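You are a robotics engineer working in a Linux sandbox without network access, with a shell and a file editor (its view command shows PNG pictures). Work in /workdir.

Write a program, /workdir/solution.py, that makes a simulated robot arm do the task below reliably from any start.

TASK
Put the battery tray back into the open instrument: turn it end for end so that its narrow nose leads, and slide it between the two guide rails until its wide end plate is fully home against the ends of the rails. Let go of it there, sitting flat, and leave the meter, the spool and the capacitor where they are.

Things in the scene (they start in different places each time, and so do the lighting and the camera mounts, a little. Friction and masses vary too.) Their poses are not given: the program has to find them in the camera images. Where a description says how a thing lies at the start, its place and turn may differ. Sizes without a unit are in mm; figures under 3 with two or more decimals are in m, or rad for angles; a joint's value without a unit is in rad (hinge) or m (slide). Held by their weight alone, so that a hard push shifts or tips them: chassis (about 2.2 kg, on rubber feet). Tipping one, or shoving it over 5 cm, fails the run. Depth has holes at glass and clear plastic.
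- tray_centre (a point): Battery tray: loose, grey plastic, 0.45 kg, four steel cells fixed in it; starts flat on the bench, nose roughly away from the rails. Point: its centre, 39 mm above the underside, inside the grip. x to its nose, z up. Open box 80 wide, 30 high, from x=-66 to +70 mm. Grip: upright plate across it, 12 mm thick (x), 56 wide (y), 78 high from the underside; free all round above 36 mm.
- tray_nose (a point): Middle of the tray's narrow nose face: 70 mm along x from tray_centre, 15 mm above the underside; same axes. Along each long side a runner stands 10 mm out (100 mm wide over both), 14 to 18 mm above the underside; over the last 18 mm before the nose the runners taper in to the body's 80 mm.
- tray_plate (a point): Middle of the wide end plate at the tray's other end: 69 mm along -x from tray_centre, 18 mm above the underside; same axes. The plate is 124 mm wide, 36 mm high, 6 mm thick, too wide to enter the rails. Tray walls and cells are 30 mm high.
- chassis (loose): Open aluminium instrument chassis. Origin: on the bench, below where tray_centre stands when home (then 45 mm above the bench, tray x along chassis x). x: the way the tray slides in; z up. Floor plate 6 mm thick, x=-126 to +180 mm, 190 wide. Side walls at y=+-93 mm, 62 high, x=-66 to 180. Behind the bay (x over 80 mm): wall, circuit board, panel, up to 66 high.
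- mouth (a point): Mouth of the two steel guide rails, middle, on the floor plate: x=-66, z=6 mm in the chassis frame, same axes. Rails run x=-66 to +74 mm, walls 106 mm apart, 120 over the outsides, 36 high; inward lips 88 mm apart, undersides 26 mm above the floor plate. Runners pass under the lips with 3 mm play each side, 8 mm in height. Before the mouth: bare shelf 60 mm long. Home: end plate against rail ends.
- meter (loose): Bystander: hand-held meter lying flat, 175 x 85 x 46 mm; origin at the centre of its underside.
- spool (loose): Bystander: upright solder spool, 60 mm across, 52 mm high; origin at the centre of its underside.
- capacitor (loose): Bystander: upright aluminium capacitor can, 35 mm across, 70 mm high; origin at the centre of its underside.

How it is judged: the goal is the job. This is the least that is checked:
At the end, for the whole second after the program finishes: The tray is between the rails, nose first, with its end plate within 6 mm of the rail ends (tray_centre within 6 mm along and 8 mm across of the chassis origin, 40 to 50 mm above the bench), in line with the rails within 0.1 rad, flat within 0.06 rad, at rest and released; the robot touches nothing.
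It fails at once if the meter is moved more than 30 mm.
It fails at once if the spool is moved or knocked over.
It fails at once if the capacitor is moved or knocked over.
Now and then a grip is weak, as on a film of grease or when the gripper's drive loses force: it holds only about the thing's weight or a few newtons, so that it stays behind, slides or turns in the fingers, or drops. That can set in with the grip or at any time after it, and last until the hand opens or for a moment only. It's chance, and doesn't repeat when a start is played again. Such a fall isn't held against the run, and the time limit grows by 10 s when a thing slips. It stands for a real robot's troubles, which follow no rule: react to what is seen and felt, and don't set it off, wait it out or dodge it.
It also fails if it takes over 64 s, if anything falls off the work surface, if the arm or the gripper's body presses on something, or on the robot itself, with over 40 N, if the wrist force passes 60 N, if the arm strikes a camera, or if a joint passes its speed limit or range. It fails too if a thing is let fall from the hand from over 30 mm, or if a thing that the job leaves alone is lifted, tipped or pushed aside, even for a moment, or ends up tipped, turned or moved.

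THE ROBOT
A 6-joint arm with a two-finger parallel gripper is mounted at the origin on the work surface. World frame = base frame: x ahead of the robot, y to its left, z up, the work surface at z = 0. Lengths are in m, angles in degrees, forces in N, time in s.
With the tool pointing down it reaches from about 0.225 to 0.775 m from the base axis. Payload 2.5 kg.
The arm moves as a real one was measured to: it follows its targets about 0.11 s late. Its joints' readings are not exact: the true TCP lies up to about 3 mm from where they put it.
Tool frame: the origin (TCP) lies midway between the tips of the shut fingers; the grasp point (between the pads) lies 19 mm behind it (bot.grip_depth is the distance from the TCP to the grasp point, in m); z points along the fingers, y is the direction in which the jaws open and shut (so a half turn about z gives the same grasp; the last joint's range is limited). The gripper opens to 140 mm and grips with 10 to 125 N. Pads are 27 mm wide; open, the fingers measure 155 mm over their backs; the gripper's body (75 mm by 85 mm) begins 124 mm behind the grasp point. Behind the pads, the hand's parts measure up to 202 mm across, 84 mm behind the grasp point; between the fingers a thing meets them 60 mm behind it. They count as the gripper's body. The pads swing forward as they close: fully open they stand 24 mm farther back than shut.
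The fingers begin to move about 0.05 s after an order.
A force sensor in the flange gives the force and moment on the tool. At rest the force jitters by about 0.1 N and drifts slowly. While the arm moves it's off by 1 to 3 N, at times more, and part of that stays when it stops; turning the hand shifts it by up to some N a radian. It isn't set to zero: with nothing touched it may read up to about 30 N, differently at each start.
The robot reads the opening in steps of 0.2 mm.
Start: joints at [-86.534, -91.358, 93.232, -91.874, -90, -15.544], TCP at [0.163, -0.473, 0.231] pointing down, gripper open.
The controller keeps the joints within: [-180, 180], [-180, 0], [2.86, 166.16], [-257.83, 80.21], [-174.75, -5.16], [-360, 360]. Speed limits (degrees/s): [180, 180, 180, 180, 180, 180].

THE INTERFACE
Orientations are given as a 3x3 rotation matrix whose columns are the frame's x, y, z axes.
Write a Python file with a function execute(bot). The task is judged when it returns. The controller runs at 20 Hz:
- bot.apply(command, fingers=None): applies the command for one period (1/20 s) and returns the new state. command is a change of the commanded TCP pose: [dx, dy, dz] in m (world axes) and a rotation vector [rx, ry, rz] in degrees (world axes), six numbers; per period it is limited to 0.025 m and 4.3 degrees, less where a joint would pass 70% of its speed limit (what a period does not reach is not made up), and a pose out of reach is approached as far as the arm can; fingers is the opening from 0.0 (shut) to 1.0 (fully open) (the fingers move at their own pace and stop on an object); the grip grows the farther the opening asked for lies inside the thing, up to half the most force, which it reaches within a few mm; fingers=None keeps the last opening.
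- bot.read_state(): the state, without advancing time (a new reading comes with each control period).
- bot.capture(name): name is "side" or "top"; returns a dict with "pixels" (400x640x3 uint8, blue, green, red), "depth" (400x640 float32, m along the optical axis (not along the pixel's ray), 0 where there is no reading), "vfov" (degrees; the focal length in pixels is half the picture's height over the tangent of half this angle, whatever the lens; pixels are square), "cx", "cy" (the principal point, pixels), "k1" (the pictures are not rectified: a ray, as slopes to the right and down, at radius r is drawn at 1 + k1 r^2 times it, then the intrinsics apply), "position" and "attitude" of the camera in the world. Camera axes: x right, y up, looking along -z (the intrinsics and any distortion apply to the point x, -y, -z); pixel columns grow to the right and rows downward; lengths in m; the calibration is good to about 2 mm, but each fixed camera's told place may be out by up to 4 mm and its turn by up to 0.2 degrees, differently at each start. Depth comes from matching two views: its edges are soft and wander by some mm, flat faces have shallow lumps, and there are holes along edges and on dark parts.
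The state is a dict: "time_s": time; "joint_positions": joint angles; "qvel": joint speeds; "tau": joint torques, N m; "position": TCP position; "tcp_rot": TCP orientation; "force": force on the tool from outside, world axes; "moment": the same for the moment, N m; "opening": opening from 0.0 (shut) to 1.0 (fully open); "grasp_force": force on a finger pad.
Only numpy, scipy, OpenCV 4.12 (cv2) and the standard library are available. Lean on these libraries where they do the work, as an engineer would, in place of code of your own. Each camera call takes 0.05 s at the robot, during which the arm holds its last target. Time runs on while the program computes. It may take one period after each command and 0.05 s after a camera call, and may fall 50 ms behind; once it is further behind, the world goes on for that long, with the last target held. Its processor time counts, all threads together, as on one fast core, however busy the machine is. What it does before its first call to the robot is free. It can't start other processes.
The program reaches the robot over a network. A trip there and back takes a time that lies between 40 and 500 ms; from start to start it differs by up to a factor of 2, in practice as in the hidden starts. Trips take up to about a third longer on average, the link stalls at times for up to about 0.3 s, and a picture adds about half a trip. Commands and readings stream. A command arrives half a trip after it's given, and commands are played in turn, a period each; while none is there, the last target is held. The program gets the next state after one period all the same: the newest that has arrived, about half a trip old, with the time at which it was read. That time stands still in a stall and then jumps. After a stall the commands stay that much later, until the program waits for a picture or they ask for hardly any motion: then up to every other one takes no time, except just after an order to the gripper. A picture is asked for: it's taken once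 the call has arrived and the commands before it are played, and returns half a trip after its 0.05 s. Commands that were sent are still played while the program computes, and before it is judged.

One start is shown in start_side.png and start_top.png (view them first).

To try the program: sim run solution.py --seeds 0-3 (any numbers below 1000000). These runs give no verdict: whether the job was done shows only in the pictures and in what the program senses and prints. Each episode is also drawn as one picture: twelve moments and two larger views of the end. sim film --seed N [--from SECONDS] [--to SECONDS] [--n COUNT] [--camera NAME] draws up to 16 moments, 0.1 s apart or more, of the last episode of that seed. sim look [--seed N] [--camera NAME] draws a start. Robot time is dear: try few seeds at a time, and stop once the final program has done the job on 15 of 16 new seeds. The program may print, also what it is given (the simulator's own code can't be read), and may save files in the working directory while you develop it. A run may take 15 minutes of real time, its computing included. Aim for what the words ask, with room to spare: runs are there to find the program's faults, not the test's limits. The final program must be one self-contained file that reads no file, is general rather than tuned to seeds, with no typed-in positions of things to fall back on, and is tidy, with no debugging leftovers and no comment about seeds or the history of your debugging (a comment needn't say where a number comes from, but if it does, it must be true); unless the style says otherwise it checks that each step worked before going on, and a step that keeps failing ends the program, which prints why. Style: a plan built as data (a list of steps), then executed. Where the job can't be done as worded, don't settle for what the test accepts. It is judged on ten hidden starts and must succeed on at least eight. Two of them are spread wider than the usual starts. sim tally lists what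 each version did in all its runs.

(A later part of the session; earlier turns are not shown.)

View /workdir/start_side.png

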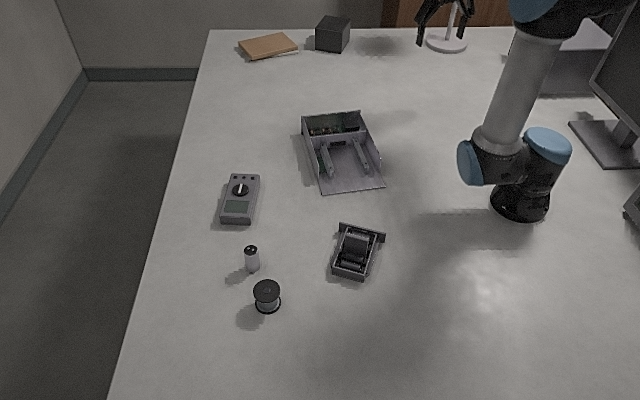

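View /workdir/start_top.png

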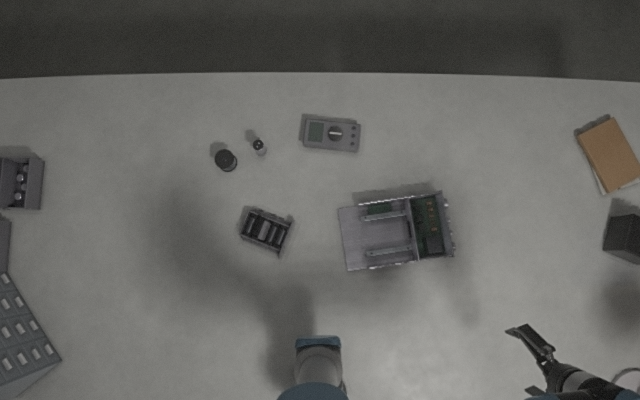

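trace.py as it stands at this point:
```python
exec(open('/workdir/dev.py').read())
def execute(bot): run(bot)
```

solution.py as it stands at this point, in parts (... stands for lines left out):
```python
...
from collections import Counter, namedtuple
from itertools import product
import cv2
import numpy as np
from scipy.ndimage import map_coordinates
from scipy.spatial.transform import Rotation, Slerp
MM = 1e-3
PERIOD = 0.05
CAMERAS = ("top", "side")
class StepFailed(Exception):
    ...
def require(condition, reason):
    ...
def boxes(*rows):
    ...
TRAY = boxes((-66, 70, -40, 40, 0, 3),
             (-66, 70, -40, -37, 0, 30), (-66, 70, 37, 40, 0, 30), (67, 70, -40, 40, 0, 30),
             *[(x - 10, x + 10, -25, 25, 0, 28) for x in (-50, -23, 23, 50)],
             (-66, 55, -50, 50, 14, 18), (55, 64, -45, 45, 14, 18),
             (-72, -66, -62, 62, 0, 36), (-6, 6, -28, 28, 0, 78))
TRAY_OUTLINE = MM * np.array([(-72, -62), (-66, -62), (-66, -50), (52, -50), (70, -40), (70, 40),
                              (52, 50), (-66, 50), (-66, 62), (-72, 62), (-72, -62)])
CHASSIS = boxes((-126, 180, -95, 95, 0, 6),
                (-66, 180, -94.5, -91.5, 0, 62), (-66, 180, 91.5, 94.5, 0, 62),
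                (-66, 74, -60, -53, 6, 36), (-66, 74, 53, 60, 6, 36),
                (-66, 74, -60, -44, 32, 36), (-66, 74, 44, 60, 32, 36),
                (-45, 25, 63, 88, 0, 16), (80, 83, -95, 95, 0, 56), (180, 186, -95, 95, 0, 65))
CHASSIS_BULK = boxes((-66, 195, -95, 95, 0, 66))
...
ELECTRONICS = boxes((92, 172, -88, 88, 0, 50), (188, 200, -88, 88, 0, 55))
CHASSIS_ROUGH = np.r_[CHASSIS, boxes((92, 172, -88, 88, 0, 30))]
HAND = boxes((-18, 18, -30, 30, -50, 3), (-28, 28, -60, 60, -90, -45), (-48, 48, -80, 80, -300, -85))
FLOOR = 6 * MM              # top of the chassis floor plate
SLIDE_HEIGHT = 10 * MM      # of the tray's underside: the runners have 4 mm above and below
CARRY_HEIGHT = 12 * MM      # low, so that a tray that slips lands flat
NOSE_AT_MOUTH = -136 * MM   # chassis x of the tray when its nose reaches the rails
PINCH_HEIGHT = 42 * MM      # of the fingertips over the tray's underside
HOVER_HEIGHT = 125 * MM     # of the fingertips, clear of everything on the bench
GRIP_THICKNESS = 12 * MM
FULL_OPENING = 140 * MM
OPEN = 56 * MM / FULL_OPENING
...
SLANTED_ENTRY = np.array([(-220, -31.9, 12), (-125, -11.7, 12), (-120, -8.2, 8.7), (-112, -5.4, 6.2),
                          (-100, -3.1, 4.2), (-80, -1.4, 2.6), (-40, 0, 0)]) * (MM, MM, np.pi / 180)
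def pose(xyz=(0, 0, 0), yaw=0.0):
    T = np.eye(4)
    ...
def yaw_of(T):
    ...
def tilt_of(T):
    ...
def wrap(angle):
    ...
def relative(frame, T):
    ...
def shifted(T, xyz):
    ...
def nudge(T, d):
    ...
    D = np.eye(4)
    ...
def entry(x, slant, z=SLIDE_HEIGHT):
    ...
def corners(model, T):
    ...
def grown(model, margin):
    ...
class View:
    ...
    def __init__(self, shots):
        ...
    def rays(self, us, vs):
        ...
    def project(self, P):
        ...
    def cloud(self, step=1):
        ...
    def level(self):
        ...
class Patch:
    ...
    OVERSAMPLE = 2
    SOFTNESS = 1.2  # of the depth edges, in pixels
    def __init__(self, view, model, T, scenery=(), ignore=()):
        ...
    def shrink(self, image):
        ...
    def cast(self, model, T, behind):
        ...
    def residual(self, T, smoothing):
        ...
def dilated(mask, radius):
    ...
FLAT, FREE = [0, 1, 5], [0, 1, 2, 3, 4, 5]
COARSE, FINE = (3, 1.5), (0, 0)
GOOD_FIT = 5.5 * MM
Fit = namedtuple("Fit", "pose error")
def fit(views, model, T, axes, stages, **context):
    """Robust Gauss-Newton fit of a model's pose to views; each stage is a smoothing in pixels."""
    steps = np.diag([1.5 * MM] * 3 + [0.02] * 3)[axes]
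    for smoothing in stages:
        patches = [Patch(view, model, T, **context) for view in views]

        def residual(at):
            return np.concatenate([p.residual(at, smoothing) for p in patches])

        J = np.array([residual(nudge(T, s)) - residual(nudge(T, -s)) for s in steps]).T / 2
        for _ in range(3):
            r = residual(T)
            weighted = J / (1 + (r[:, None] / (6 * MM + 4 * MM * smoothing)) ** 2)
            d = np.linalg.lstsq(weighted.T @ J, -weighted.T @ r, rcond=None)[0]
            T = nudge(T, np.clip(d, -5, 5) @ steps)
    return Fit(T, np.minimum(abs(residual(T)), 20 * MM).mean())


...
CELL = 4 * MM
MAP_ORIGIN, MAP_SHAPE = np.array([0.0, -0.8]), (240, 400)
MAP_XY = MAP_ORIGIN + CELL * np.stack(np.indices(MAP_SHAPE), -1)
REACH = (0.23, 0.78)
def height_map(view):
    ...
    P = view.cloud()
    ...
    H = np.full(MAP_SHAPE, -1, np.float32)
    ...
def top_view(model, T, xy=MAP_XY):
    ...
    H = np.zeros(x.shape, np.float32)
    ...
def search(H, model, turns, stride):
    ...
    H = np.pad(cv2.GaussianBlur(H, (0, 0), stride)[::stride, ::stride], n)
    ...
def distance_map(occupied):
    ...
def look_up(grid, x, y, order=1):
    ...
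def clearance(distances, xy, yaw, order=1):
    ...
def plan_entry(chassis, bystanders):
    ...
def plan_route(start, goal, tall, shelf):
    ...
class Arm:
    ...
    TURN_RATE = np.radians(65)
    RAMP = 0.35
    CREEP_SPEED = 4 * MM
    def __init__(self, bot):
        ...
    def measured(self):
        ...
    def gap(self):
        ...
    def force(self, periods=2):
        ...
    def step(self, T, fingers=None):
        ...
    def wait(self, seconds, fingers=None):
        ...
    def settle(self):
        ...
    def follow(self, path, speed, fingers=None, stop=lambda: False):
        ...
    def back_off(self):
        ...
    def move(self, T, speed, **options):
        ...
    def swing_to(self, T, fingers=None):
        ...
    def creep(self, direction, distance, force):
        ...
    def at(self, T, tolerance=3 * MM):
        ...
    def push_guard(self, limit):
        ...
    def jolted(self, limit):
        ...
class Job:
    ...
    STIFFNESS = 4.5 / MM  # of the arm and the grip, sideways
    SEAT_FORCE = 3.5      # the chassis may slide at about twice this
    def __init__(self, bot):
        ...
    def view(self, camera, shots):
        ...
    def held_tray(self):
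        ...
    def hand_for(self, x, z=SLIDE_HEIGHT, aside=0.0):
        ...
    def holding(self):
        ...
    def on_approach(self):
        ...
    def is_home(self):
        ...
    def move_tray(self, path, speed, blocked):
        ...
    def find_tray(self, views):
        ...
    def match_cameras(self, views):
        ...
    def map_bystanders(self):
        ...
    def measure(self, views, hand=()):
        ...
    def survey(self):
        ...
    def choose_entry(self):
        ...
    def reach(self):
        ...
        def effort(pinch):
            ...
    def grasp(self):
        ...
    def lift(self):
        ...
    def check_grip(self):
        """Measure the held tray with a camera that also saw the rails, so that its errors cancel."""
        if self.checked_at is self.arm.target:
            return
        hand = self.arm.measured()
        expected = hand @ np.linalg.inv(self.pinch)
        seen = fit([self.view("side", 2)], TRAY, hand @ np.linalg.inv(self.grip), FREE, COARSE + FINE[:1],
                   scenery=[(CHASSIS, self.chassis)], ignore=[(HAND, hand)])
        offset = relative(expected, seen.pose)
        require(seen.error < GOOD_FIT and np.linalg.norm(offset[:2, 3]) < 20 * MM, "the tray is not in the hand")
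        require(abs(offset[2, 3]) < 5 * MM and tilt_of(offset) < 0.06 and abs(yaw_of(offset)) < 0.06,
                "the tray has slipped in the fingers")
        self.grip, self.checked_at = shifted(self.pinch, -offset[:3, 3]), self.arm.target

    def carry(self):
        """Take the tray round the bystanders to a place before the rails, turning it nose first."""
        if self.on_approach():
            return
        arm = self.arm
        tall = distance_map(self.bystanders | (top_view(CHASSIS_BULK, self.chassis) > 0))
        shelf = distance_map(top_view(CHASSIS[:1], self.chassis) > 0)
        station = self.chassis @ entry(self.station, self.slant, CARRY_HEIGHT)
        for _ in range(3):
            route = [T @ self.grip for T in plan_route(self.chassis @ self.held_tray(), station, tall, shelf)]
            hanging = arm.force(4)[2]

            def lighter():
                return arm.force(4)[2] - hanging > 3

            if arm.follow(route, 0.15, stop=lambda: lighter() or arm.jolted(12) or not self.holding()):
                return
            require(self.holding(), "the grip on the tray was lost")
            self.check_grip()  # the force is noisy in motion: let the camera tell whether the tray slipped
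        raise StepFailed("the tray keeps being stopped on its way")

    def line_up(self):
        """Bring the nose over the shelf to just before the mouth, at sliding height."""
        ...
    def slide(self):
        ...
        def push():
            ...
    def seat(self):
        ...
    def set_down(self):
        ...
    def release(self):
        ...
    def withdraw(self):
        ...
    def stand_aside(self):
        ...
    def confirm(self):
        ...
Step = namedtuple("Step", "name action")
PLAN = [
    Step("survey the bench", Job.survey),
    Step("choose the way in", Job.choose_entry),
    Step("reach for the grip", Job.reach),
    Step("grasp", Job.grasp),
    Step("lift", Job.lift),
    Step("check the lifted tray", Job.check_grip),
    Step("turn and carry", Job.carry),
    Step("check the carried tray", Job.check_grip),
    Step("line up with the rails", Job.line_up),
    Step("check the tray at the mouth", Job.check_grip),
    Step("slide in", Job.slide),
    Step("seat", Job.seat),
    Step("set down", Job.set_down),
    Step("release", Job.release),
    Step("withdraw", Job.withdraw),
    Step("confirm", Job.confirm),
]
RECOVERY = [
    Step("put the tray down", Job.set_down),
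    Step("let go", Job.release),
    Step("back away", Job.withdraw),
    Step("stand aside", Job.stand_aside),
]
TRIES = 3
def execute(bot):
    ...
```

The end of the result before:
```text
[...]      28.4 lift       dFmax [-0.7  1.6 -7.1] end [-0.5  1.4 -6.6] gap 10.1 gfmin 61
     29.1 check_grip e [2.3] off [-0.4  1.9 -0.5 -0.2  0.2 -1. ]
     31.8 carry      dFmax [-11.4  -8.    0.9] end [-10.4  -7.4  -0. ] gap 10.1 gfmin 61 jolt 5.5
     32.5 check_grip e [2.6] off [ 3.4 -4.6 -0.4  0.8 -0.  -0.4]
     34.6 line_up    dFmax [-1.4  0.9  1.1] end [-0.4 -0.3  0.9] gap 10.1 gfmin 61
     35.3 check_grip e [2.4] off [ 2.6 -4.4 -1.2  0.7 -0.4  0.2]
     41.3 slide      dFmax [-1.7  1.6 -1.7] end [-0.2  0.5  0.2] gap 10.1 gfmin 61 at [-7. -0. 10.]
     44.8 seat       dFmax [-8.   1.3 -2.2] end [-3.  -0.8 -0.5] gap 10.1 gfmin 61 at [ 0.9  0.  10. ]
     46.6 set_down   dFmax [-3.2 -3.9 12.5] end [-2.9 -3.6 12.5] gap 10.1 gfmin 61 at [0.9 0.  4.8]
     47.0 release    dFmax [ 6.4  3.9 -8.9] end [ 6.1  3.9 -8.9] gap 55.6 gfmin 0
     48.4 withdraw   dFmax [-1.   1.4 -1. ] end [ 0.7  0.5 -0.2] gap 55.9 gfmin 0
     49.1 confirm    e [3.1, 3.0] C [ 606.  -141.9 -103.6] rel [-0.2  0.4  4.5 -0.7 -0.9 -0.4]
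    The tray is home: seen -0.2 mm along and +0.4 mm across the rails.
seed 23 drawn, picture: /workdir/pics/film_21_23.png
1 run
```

```bash
cd /workdir; python3 - <<'E'
s=open('solution.py').read()
def rep(a,b):
    global s
    assert s.count(a)==1,a
    s=s.replace(a,b)
rep('''        for _ in range(3):
            route = [T''','''        # Turning changes the camera's error in the tray's frame, so look again before a tight spot.
        pause = clearance(distance_map(self.bystanders), station[None, :2, 3], np.array([yaw_of(station)]))[0] < 16 * MM
        for _ in range(4):
            route = [T''')
rep('''            if arm.follow(route, 0.15, stop=lambda: lighter() or arm.jolted(12) or not self.holding()):
                return
''','''            arrived = arm.follow(route[:-5] if pause else route, 0.15,
                                 stop=lambda: lighter() or arm.jolted(12) or not self.holding())
            if arrived and not pause:
                return
            pause = False
''')
rep("tilt_of(offset) < 0.06 and abs(yaw_of(offset)) < 0.06","tilt_of(offset) < 0.075 and abs(yaw_of(offset)) < 0.07")
rep('''        self.grip, self.checked_at = shifted(self.pinch, -offset[:3, 3]), self.arm.target
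''','''        # The arm knows the height about as well as the camera does, so they count equally there.
        self.grip, self.checked_at = shifted(self.pinch, -offset[:3, 3] * (1, 1, 0.5)), self.arm.target
''')
open('solution.py','w').write(s)
E
awk 'length>120{print FILENAME": "FNR}' solution.py; sed -n '/^class Arm/,$p' solution.py
```

```bash
cd /workdir; sim run trace.py --seeds 19
```

```text
class Arm:
    """Keeps track of the commanded pose and streams smooth motions to the robot."""
    TURN_RATE = np.radians(65)
    RAMP = 0.35
    CREEP_SPEED = 4 * MM

    def __init__(self, bot):
        self.bot = bot
        self.state = bot.read_state()
        self.target = self.measured()
        self.forces = [self.state["force"]]
        self.before_stop = self.target

    def measured(self):
        T = pose(self.state["position"])
        T[:3, :3] = self.state["tcp_rot"]
        return T

    def gap(self):
        return self.state["opening"] * FULL_OPENING

    def force(self, periods=2):
        return np.mean(self.forces[-periods:], axis=0)

    def step(self, T, fingers=None):
        turn = Rotation.from_matrix(T[:3, :3] @ self.target[:3, :3].T).as_rotvec(degrees=True)
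        self.state = self.bot.apply(np.r_[T[:3, 3] - self.target[:3, 3], turn], fingers)
        self.target = T
        self.forces.append(self.state["force"])

    def wait(self, seconds, fingers=None):
        """Hold still until the readings are that much later."""
        until = self.state["time_s"] + seconds
        while self.state["time_s"] < until:
            self.step(self.target, fingers)

    def settle(self):
        """Hold still until the readings show the arm at rest, on its target unless it is held off."""
        start = self.state["time_s"]
        while self.state["time_s"] < start + 1.5:
            self.step(self.target)
            resting = abs(self.state["qvel"]).max() < 0.5
            waited = self.state["time_s"] - start
            if resting and (waited > 0.8 or waited > 0.25 and self.at(self.target, 1.2 * MM)):
                break
        if not self.at(self.target, 8 * MM):
            self.target = self.measured()  # the controller cut the motion short

    def follow(self, path, speed, fingers=None, stop=lambda: False):
        """Move through poses and settle; returns False if stop() ended the motion early."""
        path = np.array([self.target, *path])
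        turns = Rotation.from_matrix(path[:, :3, :3])
        spans = np.maximum(np.linalg.norm(np.diff(path[:, :3, 3], axis=0), axis=1) / speed,
                           (turns[1:] * turns[:-1].inv()).magnitude() / self.TURN_RATE)
        knots = np.r_[0, np.cumsum(spans + 1e-6)]
        pace = np.convolve(np.ones(int(knots[-1] / PERIOD) + 1), np.ones(round(self.RAMP / PERIOD)))
        times = np.minimum(np.cumsum(pace) / pace.sum() * knots[-1], knots[-1])
        poses = np.tile(np.eye(4), (len(times), 1, 1))
        poses[:, :3, :3] = Slerp(knots, turns)(times).as_matrix()
        poses[:, :3, 3] = np.transpose([np.interp(times, knots, p) for p in path[:, :3, 3].T])
        for i, T in enumerate(poses):
            self.step(T, fingers)
            self.before_stop = poses[max(i - 12, 0)]
            if stop():
                self.settle()
                return False
        self.settle()
        return not stop()

    def back_off(self):
        """Undo the end of the last motion, which ran on while the readings were on their way."""
        self.move(self.before_stop, 0.08)

    def move(self, T, speed, **options):
        return self.follow([T], speed, **options)

    def swing_to(self, T, fingers=None):
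        """Move the empty hand to T on an arc round the base."""
        a, b = (complex(*p[:2, 3]) for p in (self.target, T))
        turn = Slerp([0, 1], Rotation.from_matrix([self.target[:3, :3], T[:3, :3]]))
        path = []
        for s in np.linspace(0, 1, 21)[1:]:
            z = a * (b / a) ** s
            path.append(pose((z.real, z.imag, (1 - s) * self.target[2, 3] + s * T[2, 3])))
            path[-1][:3, :3] = turn(s).as_matrix()
        self.follow(path, 0.45, fingers)

    def creep(self, direction, distance, force):
        """Feel forward; returns the resisting force once it passes force, or None after distance.

        The command never leads the readings by much, which bounds the push when the link stalls.
        """
        self.wait(0.1)
        start, seen_start, rest = self.target, self.state["position"], self.force(3)
        travel, until = 0.0, self.state["time_s"] + 2 + distance / (2 * MM)
        while travel < distance and self.state["time_s"] < until and (rest - self.force()) @ direction < force:
            lead = travel - (self.state["position"] - seen_start) @ direction
            travel += self.CREEP_SPEED * PERIOD * (lead < 2 * MM)
            self.step(shifted(start, travel * direction))
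        self.wait(0.4)
        resistance = (rest - self.force()) @ direction
        return resistance if resistance > 0.8 * force else None

    def at(self, T, tolerance=3 * MM):
        """Whether the hand is at T, counting its turn by how far that moves a point 100 mm out."""
        error = relative(T, self.measured())
        return max(np.linalg.norm(error[:3, 3]), 0.1 * abs(yaw_of(error))) < tolerance

    def push_guard(self, limit):
        """A test for the force differing by more than limit from what it is now."""
        rest = self.force()
        return lambda: np.linalg.norm(self.force() - rest) > limit

    def jolted(self, limit):
        """Whether the force has just changed by more than limit; ignores the sensor's slow drift."""
        return np.linalg.norm(self.force() - self.forces[-10:][0]) > limit


# ---------------------------------------------------------------- the job

class Job:
    """What is known of the scene, and the steps of the plan."""
    STIFFNESS = 4.5 / MM  # of the arm and the grip, sideways
    SEAT_FORCE = 3.5      # the chassis may slide at about twice this

    def __init__(self, bot):
        self.bot, self.arm = bot, Arm(bot)
        self.lookout = self.arm.target[:3, 3].copy()
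        self.camera_shift = dict.fromkeys(CAMERAS, np.zeros(3))
        self.chassis = self.tray = self.heights = self.bystanders = None
        self.slant = self.station = None  # of the way in, see plan_entry
        self.pinch = None       # the hand's pose in the tray's frame, as planned
        self.grip = None        # the same as last measured; None while the fingers are open
        self.checked_at = None  # the hand's pose at that measurement
        self.done = False

    def view(self, camera, shots):
        view = View([self.bot.capture(camera) for _ in range(shots)])
        view.origin += self.camera_shift[camera]
        if self.bystanders is not None:
            x, y, z = view.cloud().T
            view.valid[view.valid.copy()] = ~look_up(self.bystanders, x, y, order=0) | (z < 8 * MM) | (z > 0.1)
        return view

    def held_tray(self):
        """The commanded pose of the held tray in the chassis frame."""
        return relative(self.chassis, self.arm.target @ np.linalg.inv(self.grip))

    def hand_for(self, x, z=SLIDE_HEIGHT, aside=0.0):
        """The hand's pose that holds the tray at x on its way in."""
        return self.chassis @ shifted(entry(x, self.slant, z), (0, aside, 0)) @ self.grip

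    def holding(self):
        return abs(self.arm.gap() - GRIP_THICKNESS) < 5 * MM and self.arm.state["grasp_force"] > 20

    def on_approach(self):
        """Whether the held tray already lies nose first on the shelf or between the rails."""
        tray = self.held_tray()
        x = tray[0, 3]
        error = relative(entry(x, self.slant), tray)
        return x > max(-190 * MM, self.station - 5 * MM) and abs(error[1, 3]) < 20 * MM and abs(yaw_of(error)) < 0.25

    def is_home(self):
        tray = relative(self.chassis, self.tray)
        error = abs(tray[:3, 3] - (0, 0, FLOOR))
        return (error < np.array([3, 6, 4]) * MM).all() and abs(yaw_of(tray)) < 0.07 and tilt_of(tray) < 0.055

    def move_tray(self, path, speed, blocked):
        """Move the hand with the tray; stops if the grip fails, and backs off if the way is blocked."""
        arrived = self.arm.follow(path, speed, stop=lambda: blocked() or not self.holding())
        require(self.holding(), "the grip on the tray was lost")
        if not arrived:
            self.arm.back_off()
        require(arrived and self.arm.at(path[-1]), "the tray met something")

    def find_tray(self, views):
        """Search the bench and the bay for the tray, and tell its ends apart."""
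        fixed = top_view(np.r_[grown(CHASSIS[1:], 4 * MM), grown(ELECTRONICS, 10 * MM)], self.chassis)
        loose = np.maximum(self.heights - top_view(CHASSIS[:1], self.chassis), 0) * (fixed == 0)
        guess = search(loose, TRAY, 36, 1)
        guess[2, 3] = top_view(CHASSIS[:1], self.chassis, guess[None, :2, 3])[0]
        ends = [fit(views, TRAY, guess @ pose(yaw=yaw), FLAT, (1.5, 0), scenery=[(CHASSIS, self.chassis)])
                for yaw in (0, np.pi)]
        return min(ends, key=lambda end: end.error).pose

    def match_cameras(self, views):
        """Shift both cameras halfway to each other, judging by where they see the two things."""
        places = [[fit([view], CHASSIS, self.chassis, FLAT, FINE, ignore=[(ELECTRONICS, self.chassis)]).pose[:3, 3],
                   fit([view], TRAY, self.tray, FLAT, FINE).pose[:3, 3]] for view in views]
        places = np.mean(places, axis=1)
        for camera, view, place in zip(CAMERAS, views, places):
            shift = places.mean(0) - place
            view.origin += shift
            self.camera_shift[camera] = self.camera_shift[camera] + shift

    def map_bystanders(self):
        """Mark whatever stands on the bench and is more than a blurred edge of the tray or the chassis."""
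        apart = distance_map(top_view(TRAY, self.tray) + top_view(CHASSIS, self.chassis) > 0)
        raised = (cv2.medianBlur(self.heights, 3) > 14 * MM) & (apart > 10 * MM)
        _, blobs = cv2.connectedComponents(np.uint8(raised))
        self.bystanders = np.isin(blobs, blobs[raised & (apart > 24 * MM)])

    def measure(self, views, hand=()):
        """Refine the poses of the chassis and the loose tray."""
        chassis = fit(views, CHASSIS, self.chassis, FLAT, COARSE + FINE[:1],
                      scenery=[(TRAY, self.tray)], ignore=[(ELECTRONICS, self.chassis), *hand])
        require(chassis.error < GOOD_FIT, "the chassis was not found")
        self.chassis = chassis.pose
        # The tray lies flat unless it straddles the edge of the shelf.
        on_shelf = top_view(grown(CHASSIS[:1], -12 * MM), self.chassis, self.tray[None, :2, 3])[0] > 0
        flat = on_shelf or not (top_view(TRAY, self.tray) * top_view(CHASSIS, self.chassis)).any()
        guess = pose((*self.tray[:2, 3], FLOOR * on_shelf), yaw_of(self.tray))
        tray = fit(views, TRAY, guess, FLAT if flat and not hand else FREE, (1.5, 0),
                   scenery=[(CHASSIS, self.chassis)], ignore=hand)
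        require(tray.error < GOOD_FIT and tilt_of(tray.pose) < 0.2, "the tray was not found lying upright")
        self.tray = tray.pose

    def survey(self):
        """Find the chassis, the tray and the bystanders, with the arm out of the way."""
        first = self.bystanders is None
        views = [self.view(camera, 3 if first else 2) for camera in CAMERAS]
        self.heights = height_map(views[0])
        if first:
            guess = search(self.heights, CHASSIS_ROUGH, 48, 2)
            self.chassis = fit(views[:1], CHASSIS, guess, FLAT, COARSE, ignore=[(ELECTRONICS, guess)]).pose
        self.tray = self.find_tray(views)
        if first:
            self.match_cameras(views)
        self.measure(views)
        if first:
            self.map_bystanders()
        self.done = self.is_home()

    def choose_entry(self):
        self.slant, self.station = plan_entry(self.chassis, self.bystanders)

    def reach(self):
        """Bring the open fingers down on both faces of the grip."""
        arm = self.arm
        turn = wrap(yaw_of(self.chassis) - yaw_of(self.tray))
        joints = np.radians(arm.state["joint_positions"])

        def effort(pinch):
            swing = wrap(yaw_of(self.tray @ pinch) - yaw_of(arm.target))
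            last_joint = joints[5] - joints[0] - swing - np.array([0, turn])  # with the base at zero
            return abs(swing) + 10 * (abs(last_joint).max() > np.radians(280))

        down = np.diag([1.0, -1, -1, 1])
        self.pinch = min((pose((0, 0, PINCH_HEIGHT), yaw) @ down for yaw in (np.pi / 2, -np.pi / 2)), key=effort)
        hand = self.tray @ self.pinch
        above = shifted(hand, (0, 0, HOVER_HEIGHT - hand[2, 3]))
        arm.swing_to(above, OPEN)
        if not arm.at(above):
            arm.move(above, 0.1)
        require(arm.at(above), "the hand did not get above the tray")
        if not arm.move(hand, 0.07, stop=arm.push_guard(8)):
            arm.back_off()
            raise StepFailed("the fingers met something on the way down")

    def grasp(self):
        arm = self.arm
        self.grip, self.checked_at = self.pinch, None
        for gap in np.r_[46:24:-5, 23:8:-1.5] * MM:  # slowly at the end, so as not to knock the tray
            arm.step(arm.target, gap / FULL_OPENING)
        until = arm.state["time_s"] + 2
        while arm.state["time_s"] < until and not self.holding():
            arm.step(arm.target, 0.0)
        arm.wait(0.25, 0.0)
        require(self.holding(), "the fingers have no firm hold of the grip")

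    def lift(self):
        height = SLIDE_HEIGHT if self.on_approach() else CARRY_HEIGHT
        level = pose((*self.tray[:2, 3], height), yaw_of(self.tray))
        self.move_tray([level @ self.grip], 0.04, self.arm.push_guard(20))

    def check_grip(self):
        """Measure the held tray with a camera that also saw the rails, so that its errors cancel."""
        if self.checked_at is self.arm.target:
            return
        hand = self.arm.measured()
        expected = hand @ np.linalg.inv(self.pinch)
        seen = fit([self.view("side", 2)], TRAY, hand @ np.linalg.inv(self.grip), FREE, COARSE + FINE[:1],
                   scenery=[(CHASSIS, self.chassis)], ignore=[(HAND, hand)])
        offset = relative(expected, seen.pose)
        require(seen.error < GOOD_FIT and np.linalg.norm(offset[:2, 3]) < 20 * MM, "the tray is not in the hand")
        require(abs(offset[2, 3]) < 5 * MM and tilt_of(offset) < 0.075 and abs(yaw_of(offset)) < 0.07,
                "the tray has slipped in the fingers")
        # The arm knows the height about as well as the camera does, so they count equally there.
        self.grip, self.checked_at = shifted(self.pinch, -offset[:3, 3] * (1, 1, 0.5)), self.arm.target

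    def carry(self):
        """Take the tray round the bystanders to a place before the rails, turning it nose first."""
        if self.on_approach():
            return
        arm = self.arm
        tall = distance_map(self.bystanders | (top_view(CHASSIS_BULK, self.chassis) > 0))
        shelf = distance_map(top_view(CHASSIS[:1], self.chassis) > 0)
        station = self.chassis @ entry(self.station, self.slant, CARRY_HEIGHT)
        # Turning changes the camera's error in the tray's frame, so look again before a tight spot.
        pause = clearance(distance_map(self.bystanders), station[None, :2, 3], np.array([yaw_of(station)]))[0] < 16 * MM
        for _ in range(4):
            route = [T @ self.grip for T in plan_route(self.chassis @ self.held_tray(), station, tall, shelf)]
            hanging = arm.force(4)[2]

            def lighter():
                return arm.force(4)[2] - hanging > 3

            arrived = arm.follow(route[:-5] if pause else route, 0.15,
                                 stop=lambda: lighter() or arm.jolted(12) or not self.holding())
            if arrived and not pause:
                return
            pause = False
            require(self.holding(), "the grip on the tray was lost")
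            self.check_grip()  # the force is noisy in motion: let the camera tell whether the tray slipped
        raise StepFailed("the tray keeps being stopped on its way")

    def line_up(self):
        """Bring the nose over the shelf to just before the mouth, at sliding height."""
        x = self.held_tray()[0, 3]
        mouth = max(x, NOSE_AT_MOUTH - 10 * MM)
        self.move_tray([self.hand_for(min(x + 5 * MM, mouth)), self.hand_for(mouth)], 0.045, self.arm.push_guard(6))

    def slide(self):
        """Slide the tray in to just short of home, stepping aside if a rail pushes on it."""
        arm, aside = self.arm, 0.0
        x, goal = self.held_tray()[0, 3], -7 * MM
        arm.move(self.hand_for(min(x, goal)), 0.03)
        rest = arm.force()

        def push():
            return (arm.force() - rest) @ self.chassis[:3, :3]

        for _ in range(5):
            path = [self.hand_for(at, aside=aside) for at in np.linspace(min(x, goal), goal, 50)]
            arrived = arm.follow(path, 0.02 if self.slant else 0.03,
                                 stop=lambda: abs(push()).max() > 5 or not self.holding())
            require(self.holding(), "the grip on the tray was lost")
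            if arrived:
                return
            along, across, up = push()
            if abs(across) > 2:
                aside += across / self.STIFFNESS + np.sign(across) * 1.5 * MM
            x = self.held_tray()[0, 3] + min(along, 0) / self.STIFFNESS - 3 * MM
            arm.move(self.hand_for(x, aside=aside), 0.03)
            require(abs(up) < 5, "the tray rubs on the floor plate or the lips")
            require(abs(across) > 2 or along > -4, "the tray is blocked")
        raise StepFailed("the tray keeps catching on the rails")

    def seat(self):
        """Press the end plate against the rail ends, then ease off."""
        arm, ahead = self.arm, self.chassis[:3, 0]
        force = arm.creep(ahead, 10 * MM - self.held_tray()[0, 3], self.SEAT_FORCE)
        require(force, "the end plate was not felt against the rails")
        arm.move(shifted(arm.target, -ahead * (force - 2) / self.STIFFNESS), 0.02)

    def set_down(self):
        """Lower a held tray until what is under it takes its weight."""
        if self.grip is None or self.arm.gap() < GRIP_THICKNESS / 2:
            return
        tray = self.chassis @ self.held_tray()
        support = top_view(grown(CHASSIS[:1], 50 * MM), self.chassis, tray[None, :2, 3])[0]
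        self.arm.creep(np.array([0, 0, -1.0]), tray[2, 3] - support + 3 * MM, 3)

    def release(self):
        arm = self.arm
        if self.grip is not None:
            self.tray, self.grip = self.chassis @ self.held_tray(), None
        until = arm.state["time_s"] + 2
        while arm.state["time_s"] < until and arm.gap() < OPEN * FULL_OPENING - 5 * MM:
            arm.step(arm.target, OPEN)
        require(arm.gap() > 3 * GRIP_THICKNESS, "the fingers did not open")

    def withdraw(self):
        arm = self.arm
        above = shifted(arm.target, (0, 0, max(HOVER_HEIGHT + 15 * MM - arm.target[2, 3], 0)))
        require(arm.move(above, 0.15, stop=arm.push_guard(20)), "the hand is caught")

    def stand_aside(self):
        self.arm.swing_to(pose(self.lookout, yaw_of(self.arm.target)) @ np.diag([1.0, -1, -1, 1]))

    def confirm(self):
        self.measure([self.view("side", 2)], hand=[(HAND, self.arm.measured())])
        self.done = self.is_home()
        require(self.done, "the tray is not seen at home")


# ---------------------------------------------------------------- the plan

Step = namedtuple("Step", "name action")
PLAN = [
    Step("survey the bench", Job.survey),
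    Step("choose the way in", Job.choose_entry),
    Step("reach for the grip", Job.reach),
    Step("grasp", Job.grasp),
    Step("lift", Job.lift),
    Step("check the lifted tray", Job.check_grip),
    Step("turn and carry", Job.carry),
    Step("check the carried tray", Job.check_grip),
    Step("line up with the rails", Job.line_up),
    Step("check the tray at the mouth", Job.check_grip),
    Step("slide in", Job.slide),
    Step("seat", Job.seat),
    Step("set down", Job.set_down),
    Step("release", Job.release),
    Step("withdraw", Job.withdraw),
    Step("confirm", Job.confirm),
]
RECOVERY = [
    Step("put the tray down", Job.set_down),
    Step("let go", Job.release),
    Step("back away", Job.withdraw),
    Step("stand aside", Job.stand_aside),
]
TRIES = 3


def execute(bot):
    """Run PLAN; after a failed step, run RECOVERY and start again from wherever the tray then is."""
    job, queue, failures = Job(bot), list(PLAN), Counter()
    while queue and not job.done:
        step = queue.pop(0)
        try:
            step.action(job)
        except StepFailed as why:
            failures[step.name] += 1
            print(f"{job.arm.state['time_s']:.1f} s: '{step.name}' failed: {why}")
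            if failures[step.name] < TRIES:
                queue = RECOVERY + PLAN
            else:
                print(f"Giving up: '{step.name}' failed {TRIES} times.")
                queue = [] if step in RECOVERY else list(RECOVERY)
    if job.done:
        x, y = relative(job.chassis, job.tray)[:2, 3] / MM
        print(f"The tray is home: seen {x:+.1f} mm along and {y:+.1f} mm across the rails.")
```

```text
seed 19: ran (35.8 s, 0.56 s of it while the program computed)
  peaks (forces smoothed over 0.04 s; joint_speed as a share of its limit): {'wrist_N': 8.35, 'joint_speed': 0.34}
  printed:
      2.0 survey     e [3.0, 2.5] C [ 630.4 -226.2 -105.2] rel [-452.4 -207.2    0.     0.     0.  -178.2]
      2.0 choose_entry
      6.7 reach      dFmax [-2.6 -2.5 -1.6] end [-0.2 -1.5  0. ] gap 55.9 gfmin 0
      7.9 grasp      dFmax [ 0.9 -0.5  2.4] end [0.7 0.  2.4] gap 10.1 gfmin 0
      8.8 lift       dFmax [-1.2  1.2 -7.3] end [-0.4  0.1 -7. ] gap 10.1 gfmin 61
      9.4 check_grip e [2.1] off [ 1.  -0.6  0.4 -1.9  0.2  0.7]
     16.2 carry      dFmax [3.2 3.7 1.3] end [1.9 2.1 1.2] gap 10.1 gfmin 61 jolt 3.5 e [2.4] C [ 630.4 -226.2 -105.2] rel [-452.4 -207.2    0.     0.     0.  -178.2]
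     16.8 check_grip e [2.6] off [-0.2  2.  -0.6 -0.7 -0.7  1.1]
     17.6 line_up    dFmax [-0.6 -1.1 -1.5] end [-0.2  0.3 -1.5] gap 10.1 gfmin 61
     18.2 check_grip e [2.3] off [-1.1  2.8 -1.9 -0.7  0.8  1. ]
     26.6 slide      dFmax [ 1.  -0.9  1.6] end [ 0.3 -0.2  0.8] gap 10.1 gfmin 61 at [-7.  0. 10.]
     30.4 seat       dFmax [-7.4  1.9 -1.6] end [-3.7 -0.  -0.2] gap 10.1 gfmin 61 at [ 2.5  0.  10. ]
     32.1 set_down   dFmax [-3.1 -2.3  9.5] end [-2.9 -2.3  9.5] gap 10.1 gfmin 61 at [2.5 0.  5.4]
     32.5 release    dFmax [ 6.9  2.  -5.9] end [ 6.6  1.5 -5.4] gap 54.4 gfmin 0
     33.8 withdraw   dFmax [-1.4  1.1 -2. ] end [ 0.1  0.8 -0.6] gap 55.9 gfmin 0
     34.4 confirm    e [3.7, 3.8] C [ 629.7 -227.2 -105.4] rel [-0.2  2.2  5.8  0.9  0.8  1.1]
    The tray is home: seen -0.2 mm along and +2.2 mm across the rails.
seed 19 drawn, picture: /workdir/pics/film_22_19.png
1 run
```

```bash
cd /workdir; sed -i 's/def hand_for(self, x, z=SLIDE_HEIGHT, aside=0.0)/def hand_for(self, x, aside=0.0)/; s/shifted(entry(x, self.slant, z), (0, aside, 0))/shifted(entry(x, self.slant), (0, aside, 0))/' solution.py; sim run solution.py --seeds 100-107
```

```text
seed 100: ran (33.15 s, 0.76 s of it while the program computed)
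  peaks (forces smoothed over 0.04 s; joint_speed as a share of its limit): {'wrist_N': 10.87, 'joint_speed': 0.39}
  printed:
    The tray is home: seen +1.0 mm along and +0.7 mm across the rails.
seed 101: ran (32.1 s, 0.46 s of it while the program computed)
  peaks (forces smoothed over 0.04 s; joint_speed as a share of its limit): {'wrist_N': 9.53, 'joint_speed': 0.33}
  printed:
    The tray is home: seen -0.9 mm along and +0.4 mm across the rails.
seed 102: ran (31.51 s, 0.41 s of it while the program computed)
  peaks (forces smoothed over 0.04 s; joint_speed as a share of its limit): {'wrist_N': 19.1, 'joint_speed': 0.45}
  printed:
    The tray is home: seen +0.8 mm along and +1.9 mm across the rails.
seed 103: ran (31.12 s, 0.69 s of it while the program computed)
  peaks (forces smoothed over 0.04 s; joint_speed as a share of its limit): {'wrist_N': 17.89, 'joint_speed': 0.4}
  printed:
    The tray is home: seen -2.3 mm along and +1.1 mm across the rails.
seed 104: ran (33.88 s, 0.45 s of it while the program computed)
  peaks (forces smoothed over 0.04 s; joint_speed as a share of its limit): {'wrist_N': 13.46, 'joint_speed': 0.34}
  printed:
    The tray is home: seen -1.5 mm along and -0.0 mm across the rails.
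seed 105: ran (30.64 s, 0.57 s of it while the program computed)
  peaks (forces smoothed over 0.04 s; joint_speed as a share of its limit): {'wrist_N': 10.92, 'joint_speed': 0.3}
  printed:
    The tray is home: seen -0.5 mm along and -0.1 mm across the rails.
seed 106: ran (33.32 s, 0.47 s of it while the program computed)
  peaks (forces smoothed over 0.04 s; joint_speed as a share of its limit): {'wrist_N': 14.69, 'joint_speed': 0.28}
  printed:
    The tray is home: seen -2.5 mm along and +0.7 mm across the rails.
seed 107: ran (31.02 s, 0.48 s of it while the program computed)
  peaks (forces smoothed over 0.04 s; joint_speed as a share of its limit): {'wrist_N': 13.31, 'joint_speed': 0.37}
  printed:
    The tray is home: seen -1.1 mm along and +0.4 mm across the rails.
seed 100 drawn, picture: /workdir/pics/film_30_100.png
seed 101 drawn, picture: /workdir/pics/film_30_101.png
seed 102 drawn, picture: /workdir/pics/film_30_102.png
seed 103 drawn, picture: /workdir/pics/film_30_103.png
seed 104 drawn, picture: /workdir/pics/film_30_104.png
seed 105 drawn, picture: /workdir/pics/film_30_105.png
seed 106 drawn, picture: /workdir/pics/film_30_106.png
seed 107 drawn, picture: /workdir/pics/film_30_107.png
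8 run
```

```bash
cd /workdir; sim run solution.py --seeds 108-115 | grep -v drawn; sim tally; python3 -c "
import cv2,numpy as np,glob
im=[cv2.imread(glob.glob(f'pics/film_*_{s}.png')[0]) for s in range(100,116)]
im=[cv2.resize(i[675+60:675+400,600+170:600+510],(400,400),interpolation=cv2.INTER_CUBIC) for i in im]
cv2.imwrite('pics/ends.png',np.clip(np.vstack([np.hstack(im[k:k+4]) for k in (0,4,8,12)])*1.3,0,255).astype(np.uint8))"
```

View /workdir/pics/ends.png

```text
seed 108: ran (29.63 s, 0.66 s of it while the program computed)
  peaks (forces smoothed over 0.04 s; joint_speed as a share of its limit): {'wrist_N': 12.01, 'joint_speed': 0.28}
  printed:
    The tray is home: seen +0.7 mm along and +1.2 mm across the rails.
seed 109: ran (31.22 s, 0.63 s of it while the program computed)
  peaks (forces smoothed over 0.04 s; joint_speed as a share of its limit): {'wrist_N': 17.12, 'joint_speed': 0.29}
  printed:
    The tray is home: seen -0.1 mm along and +1.4 mm across the rails.
seed 110: ran (30.31 s, 0.63 s of it while the program computed)
  peaks (forces smoothed over 0.04 s; joint_speed as a share of its limit): {'wrist_N': 9.95, 'joint_speed': 0.46}
  printed:
    The tray is home: seen +1.6 mm along and -0.9 mm across the rails.
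seed 111: ran (30.28 s, 0.34 s of it while the program computed)
  peaks (forces smoothed over 0.04 s; joint_speed as a share of its limit): {'wrist_N': 9.53, 'joint_speed': 0.41}
  printed:
    The tray is home: seen -1.0 mm along and -0.1 mm across the rails.
seed 112: stopped at 64.00 s: out of time (64.0 s, 1.24 s of it while the program computed)
  peaks (forces smoothed over 0.04 s; joint_speed as a share of its limit): {'wrist_N': 16.39, 'joint_speed': 0.44}
  printed:
    13.4 s: 'check the carried tray' failed: the tray has slipped in the fingers
    30.1 s: 'check the lifted tray' failed: the tray has slipped in the fingers
seed 113: ran (34.21 s, 0.68 s of it while the program computed)
  peaks (forces smoothed over 0.04 s; joint_speed as a share of its limit): {'wrist_N': 9.38, 'joint_speed': 0.28}
  printed:
    28.7 s: 'confirm' failed: the tray is not seen at home
    The tray is home: seen -1.1 mm along and -0.4 mm across the rails.
seed 114: ran (30.97 s, 0.33 s of it while the program computed)
  peaks (forces smoothed over 0.04 s; joint_speed as a share of its limit): {'wrist_N': 18.75, 'joint_speed': 0.28}
  printed:
    The tray is home: seen +0.1 mm along and +1.0 mm across the rails.
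seed 115: ran (29.02 s, 0.68 s of it while the program computed)
  peaks (forces smoothed over 0.04 s; joint_speed as a share of its limit): {'wrist_N': 9.73, 'joint_speed': 0.42}
  printed:
    The tray is home: seen -2.2 mm along and -0.3 mm across the rails.
8 run
version 1, cap.py: 6 runs, on seeds 0-5; peak wrist force 0 N, highest fall 0 mm, largest shift of a thing to be left alone 0 mm
version 2, exp1.py: 2 runs, on seeds 10-11; peak wrist force 12 N, highest fall 0 mm, largest shift of a thing to be left alone 0 mm
version 3, trace.py: 6 runs, on seeds 12-15,19; peak wrist force 19 N, highest fall 0 mm, largest shift of a thing to be left alone 0 mm
version 4, fa.py: 1 runs, on seeds 16; peak wrist force 16 N, highest fall 5 mm, largest shift of a thing to be left alone 0 mm
version 5, fb.py: 1 runs, on seeds 17; peak wrist force 41 N, highest fall 5 mm, largest shift of a thing to be left alone 0 mm
version 6, fc.py: 1 runs, on seeds 18; peak wrist force 10 N, highest fall 0 mm, largest shift of a thing to be left alone 0 mm
version 7, fe.py: 2 runs, on seeds 19-20; peak wrist force 15 N, highest fall 0 mm, largest shift of a thing to be left alone 0 mm
version 8, fb.py: 1 runs, on seeds 21; peak wrist force 14 N, highest fall 5 mm, largest shift of a thing to be left alone 0 mm
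version 9, fd.py: 1 runs, on seeds 22; peak wrist force 15 N, highest fall 0 mm, largest shift of a thing to be left alone 0 mm
version 10, fa.py: 1 runs, on seeds 23; peak wrist force 12 N, highest fall 2 mm, largest shift of a thing to be left alone 0 mm
version 11, solution.py as it stands: 16 runs, on seeds 100-115; peak wrist force 19 N, highest fall 0 mm, largest shift of a thing to be left alone 0 mm
```

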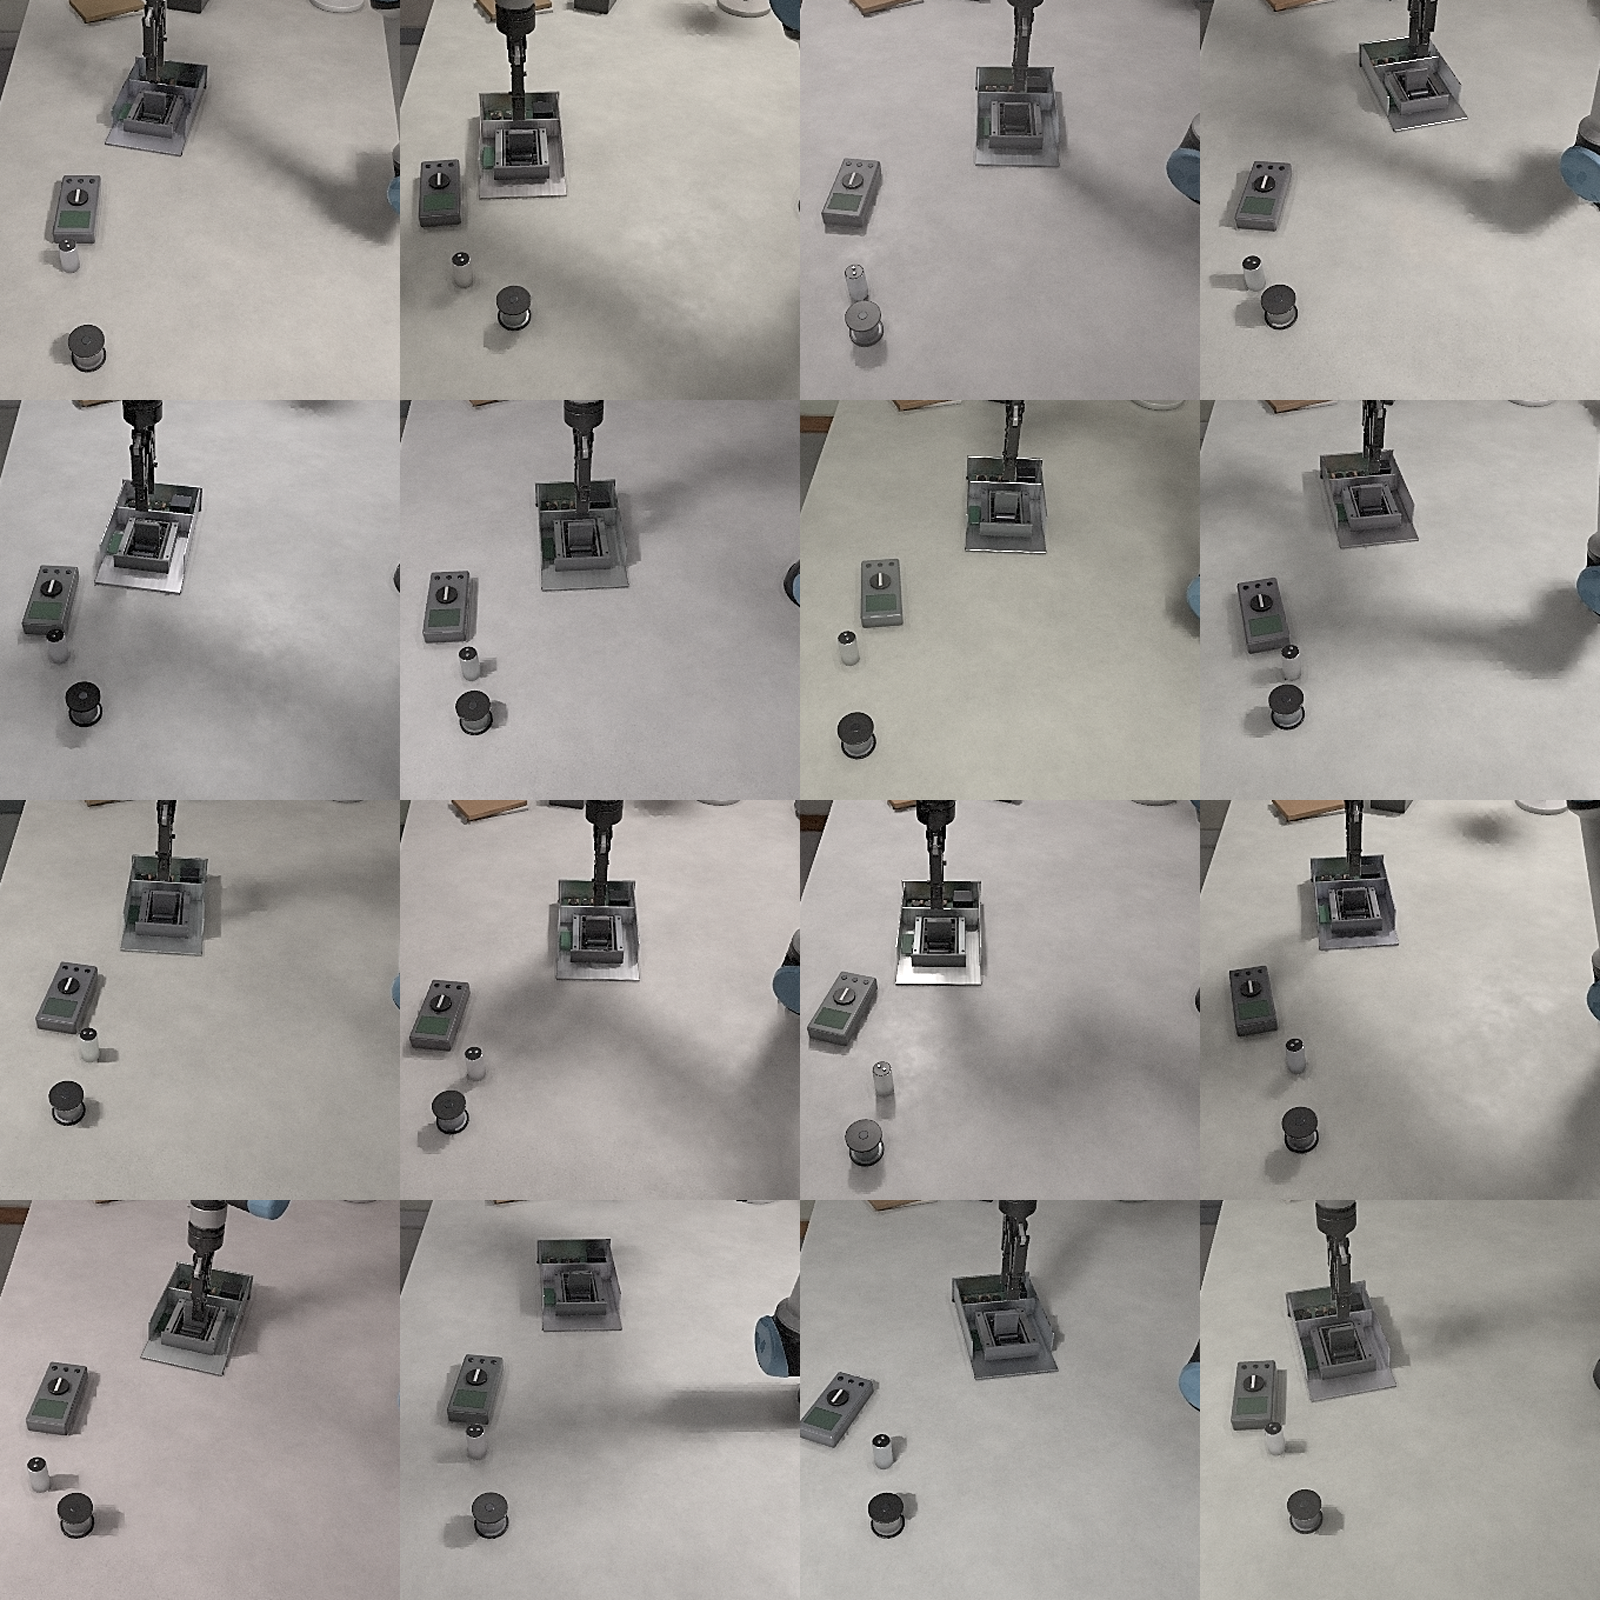

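```bash
cd /workdir; sim film --seed 112 --from 8 --to 31 --n 12 --camera side; mkdir -p dev_files; mv cap.py dev.py exp1.py f?.py t?.py trace.py vision.py viz.py z.py data dev_files/; rm -rf __pycache__; ls; ls -t pics | head -1; cp pics/$(ls -t pics | head -1) pics/fail112.png; sim tally | tail -1
```

View /workdir/pics/fail112.png

```text
picture: /workdir/pics/part_0_112.png
dev_files
pics
solution.py
start_side.png
start_top.png
part_0_112.png
version 11, solution.py as it stands: 16 runs, on seeds 100-115; peak wrist force 19 N, highest fall 0 mm, largest shift of a thing to be left alone 0 mm
```

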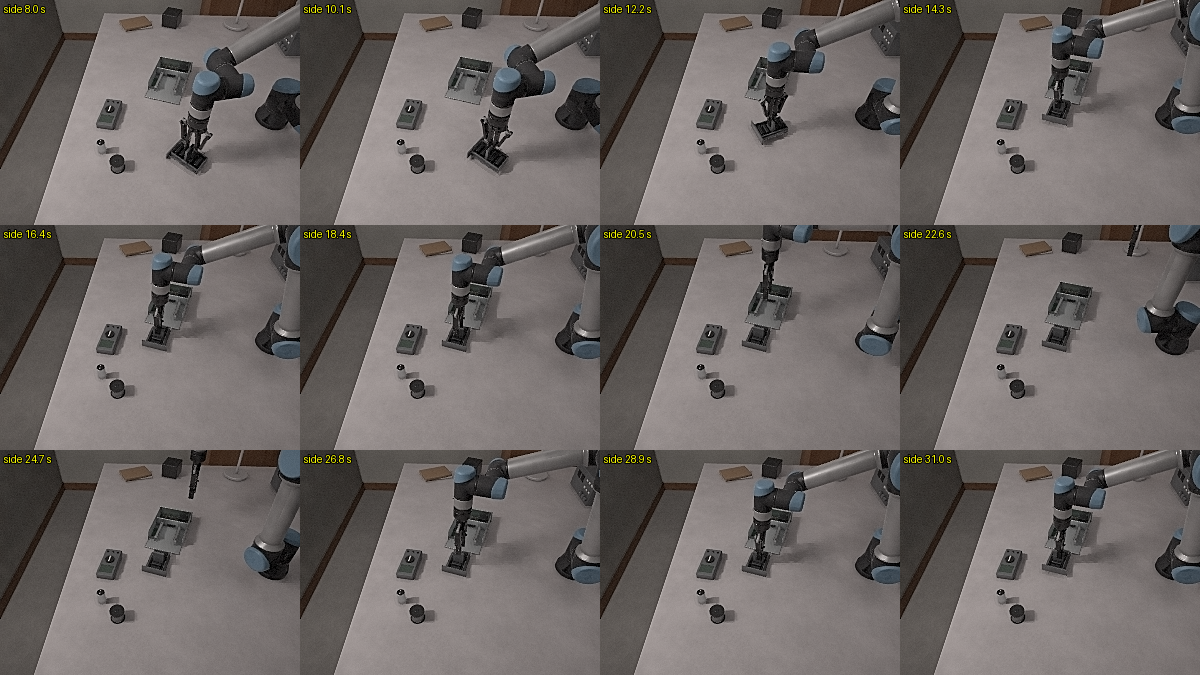

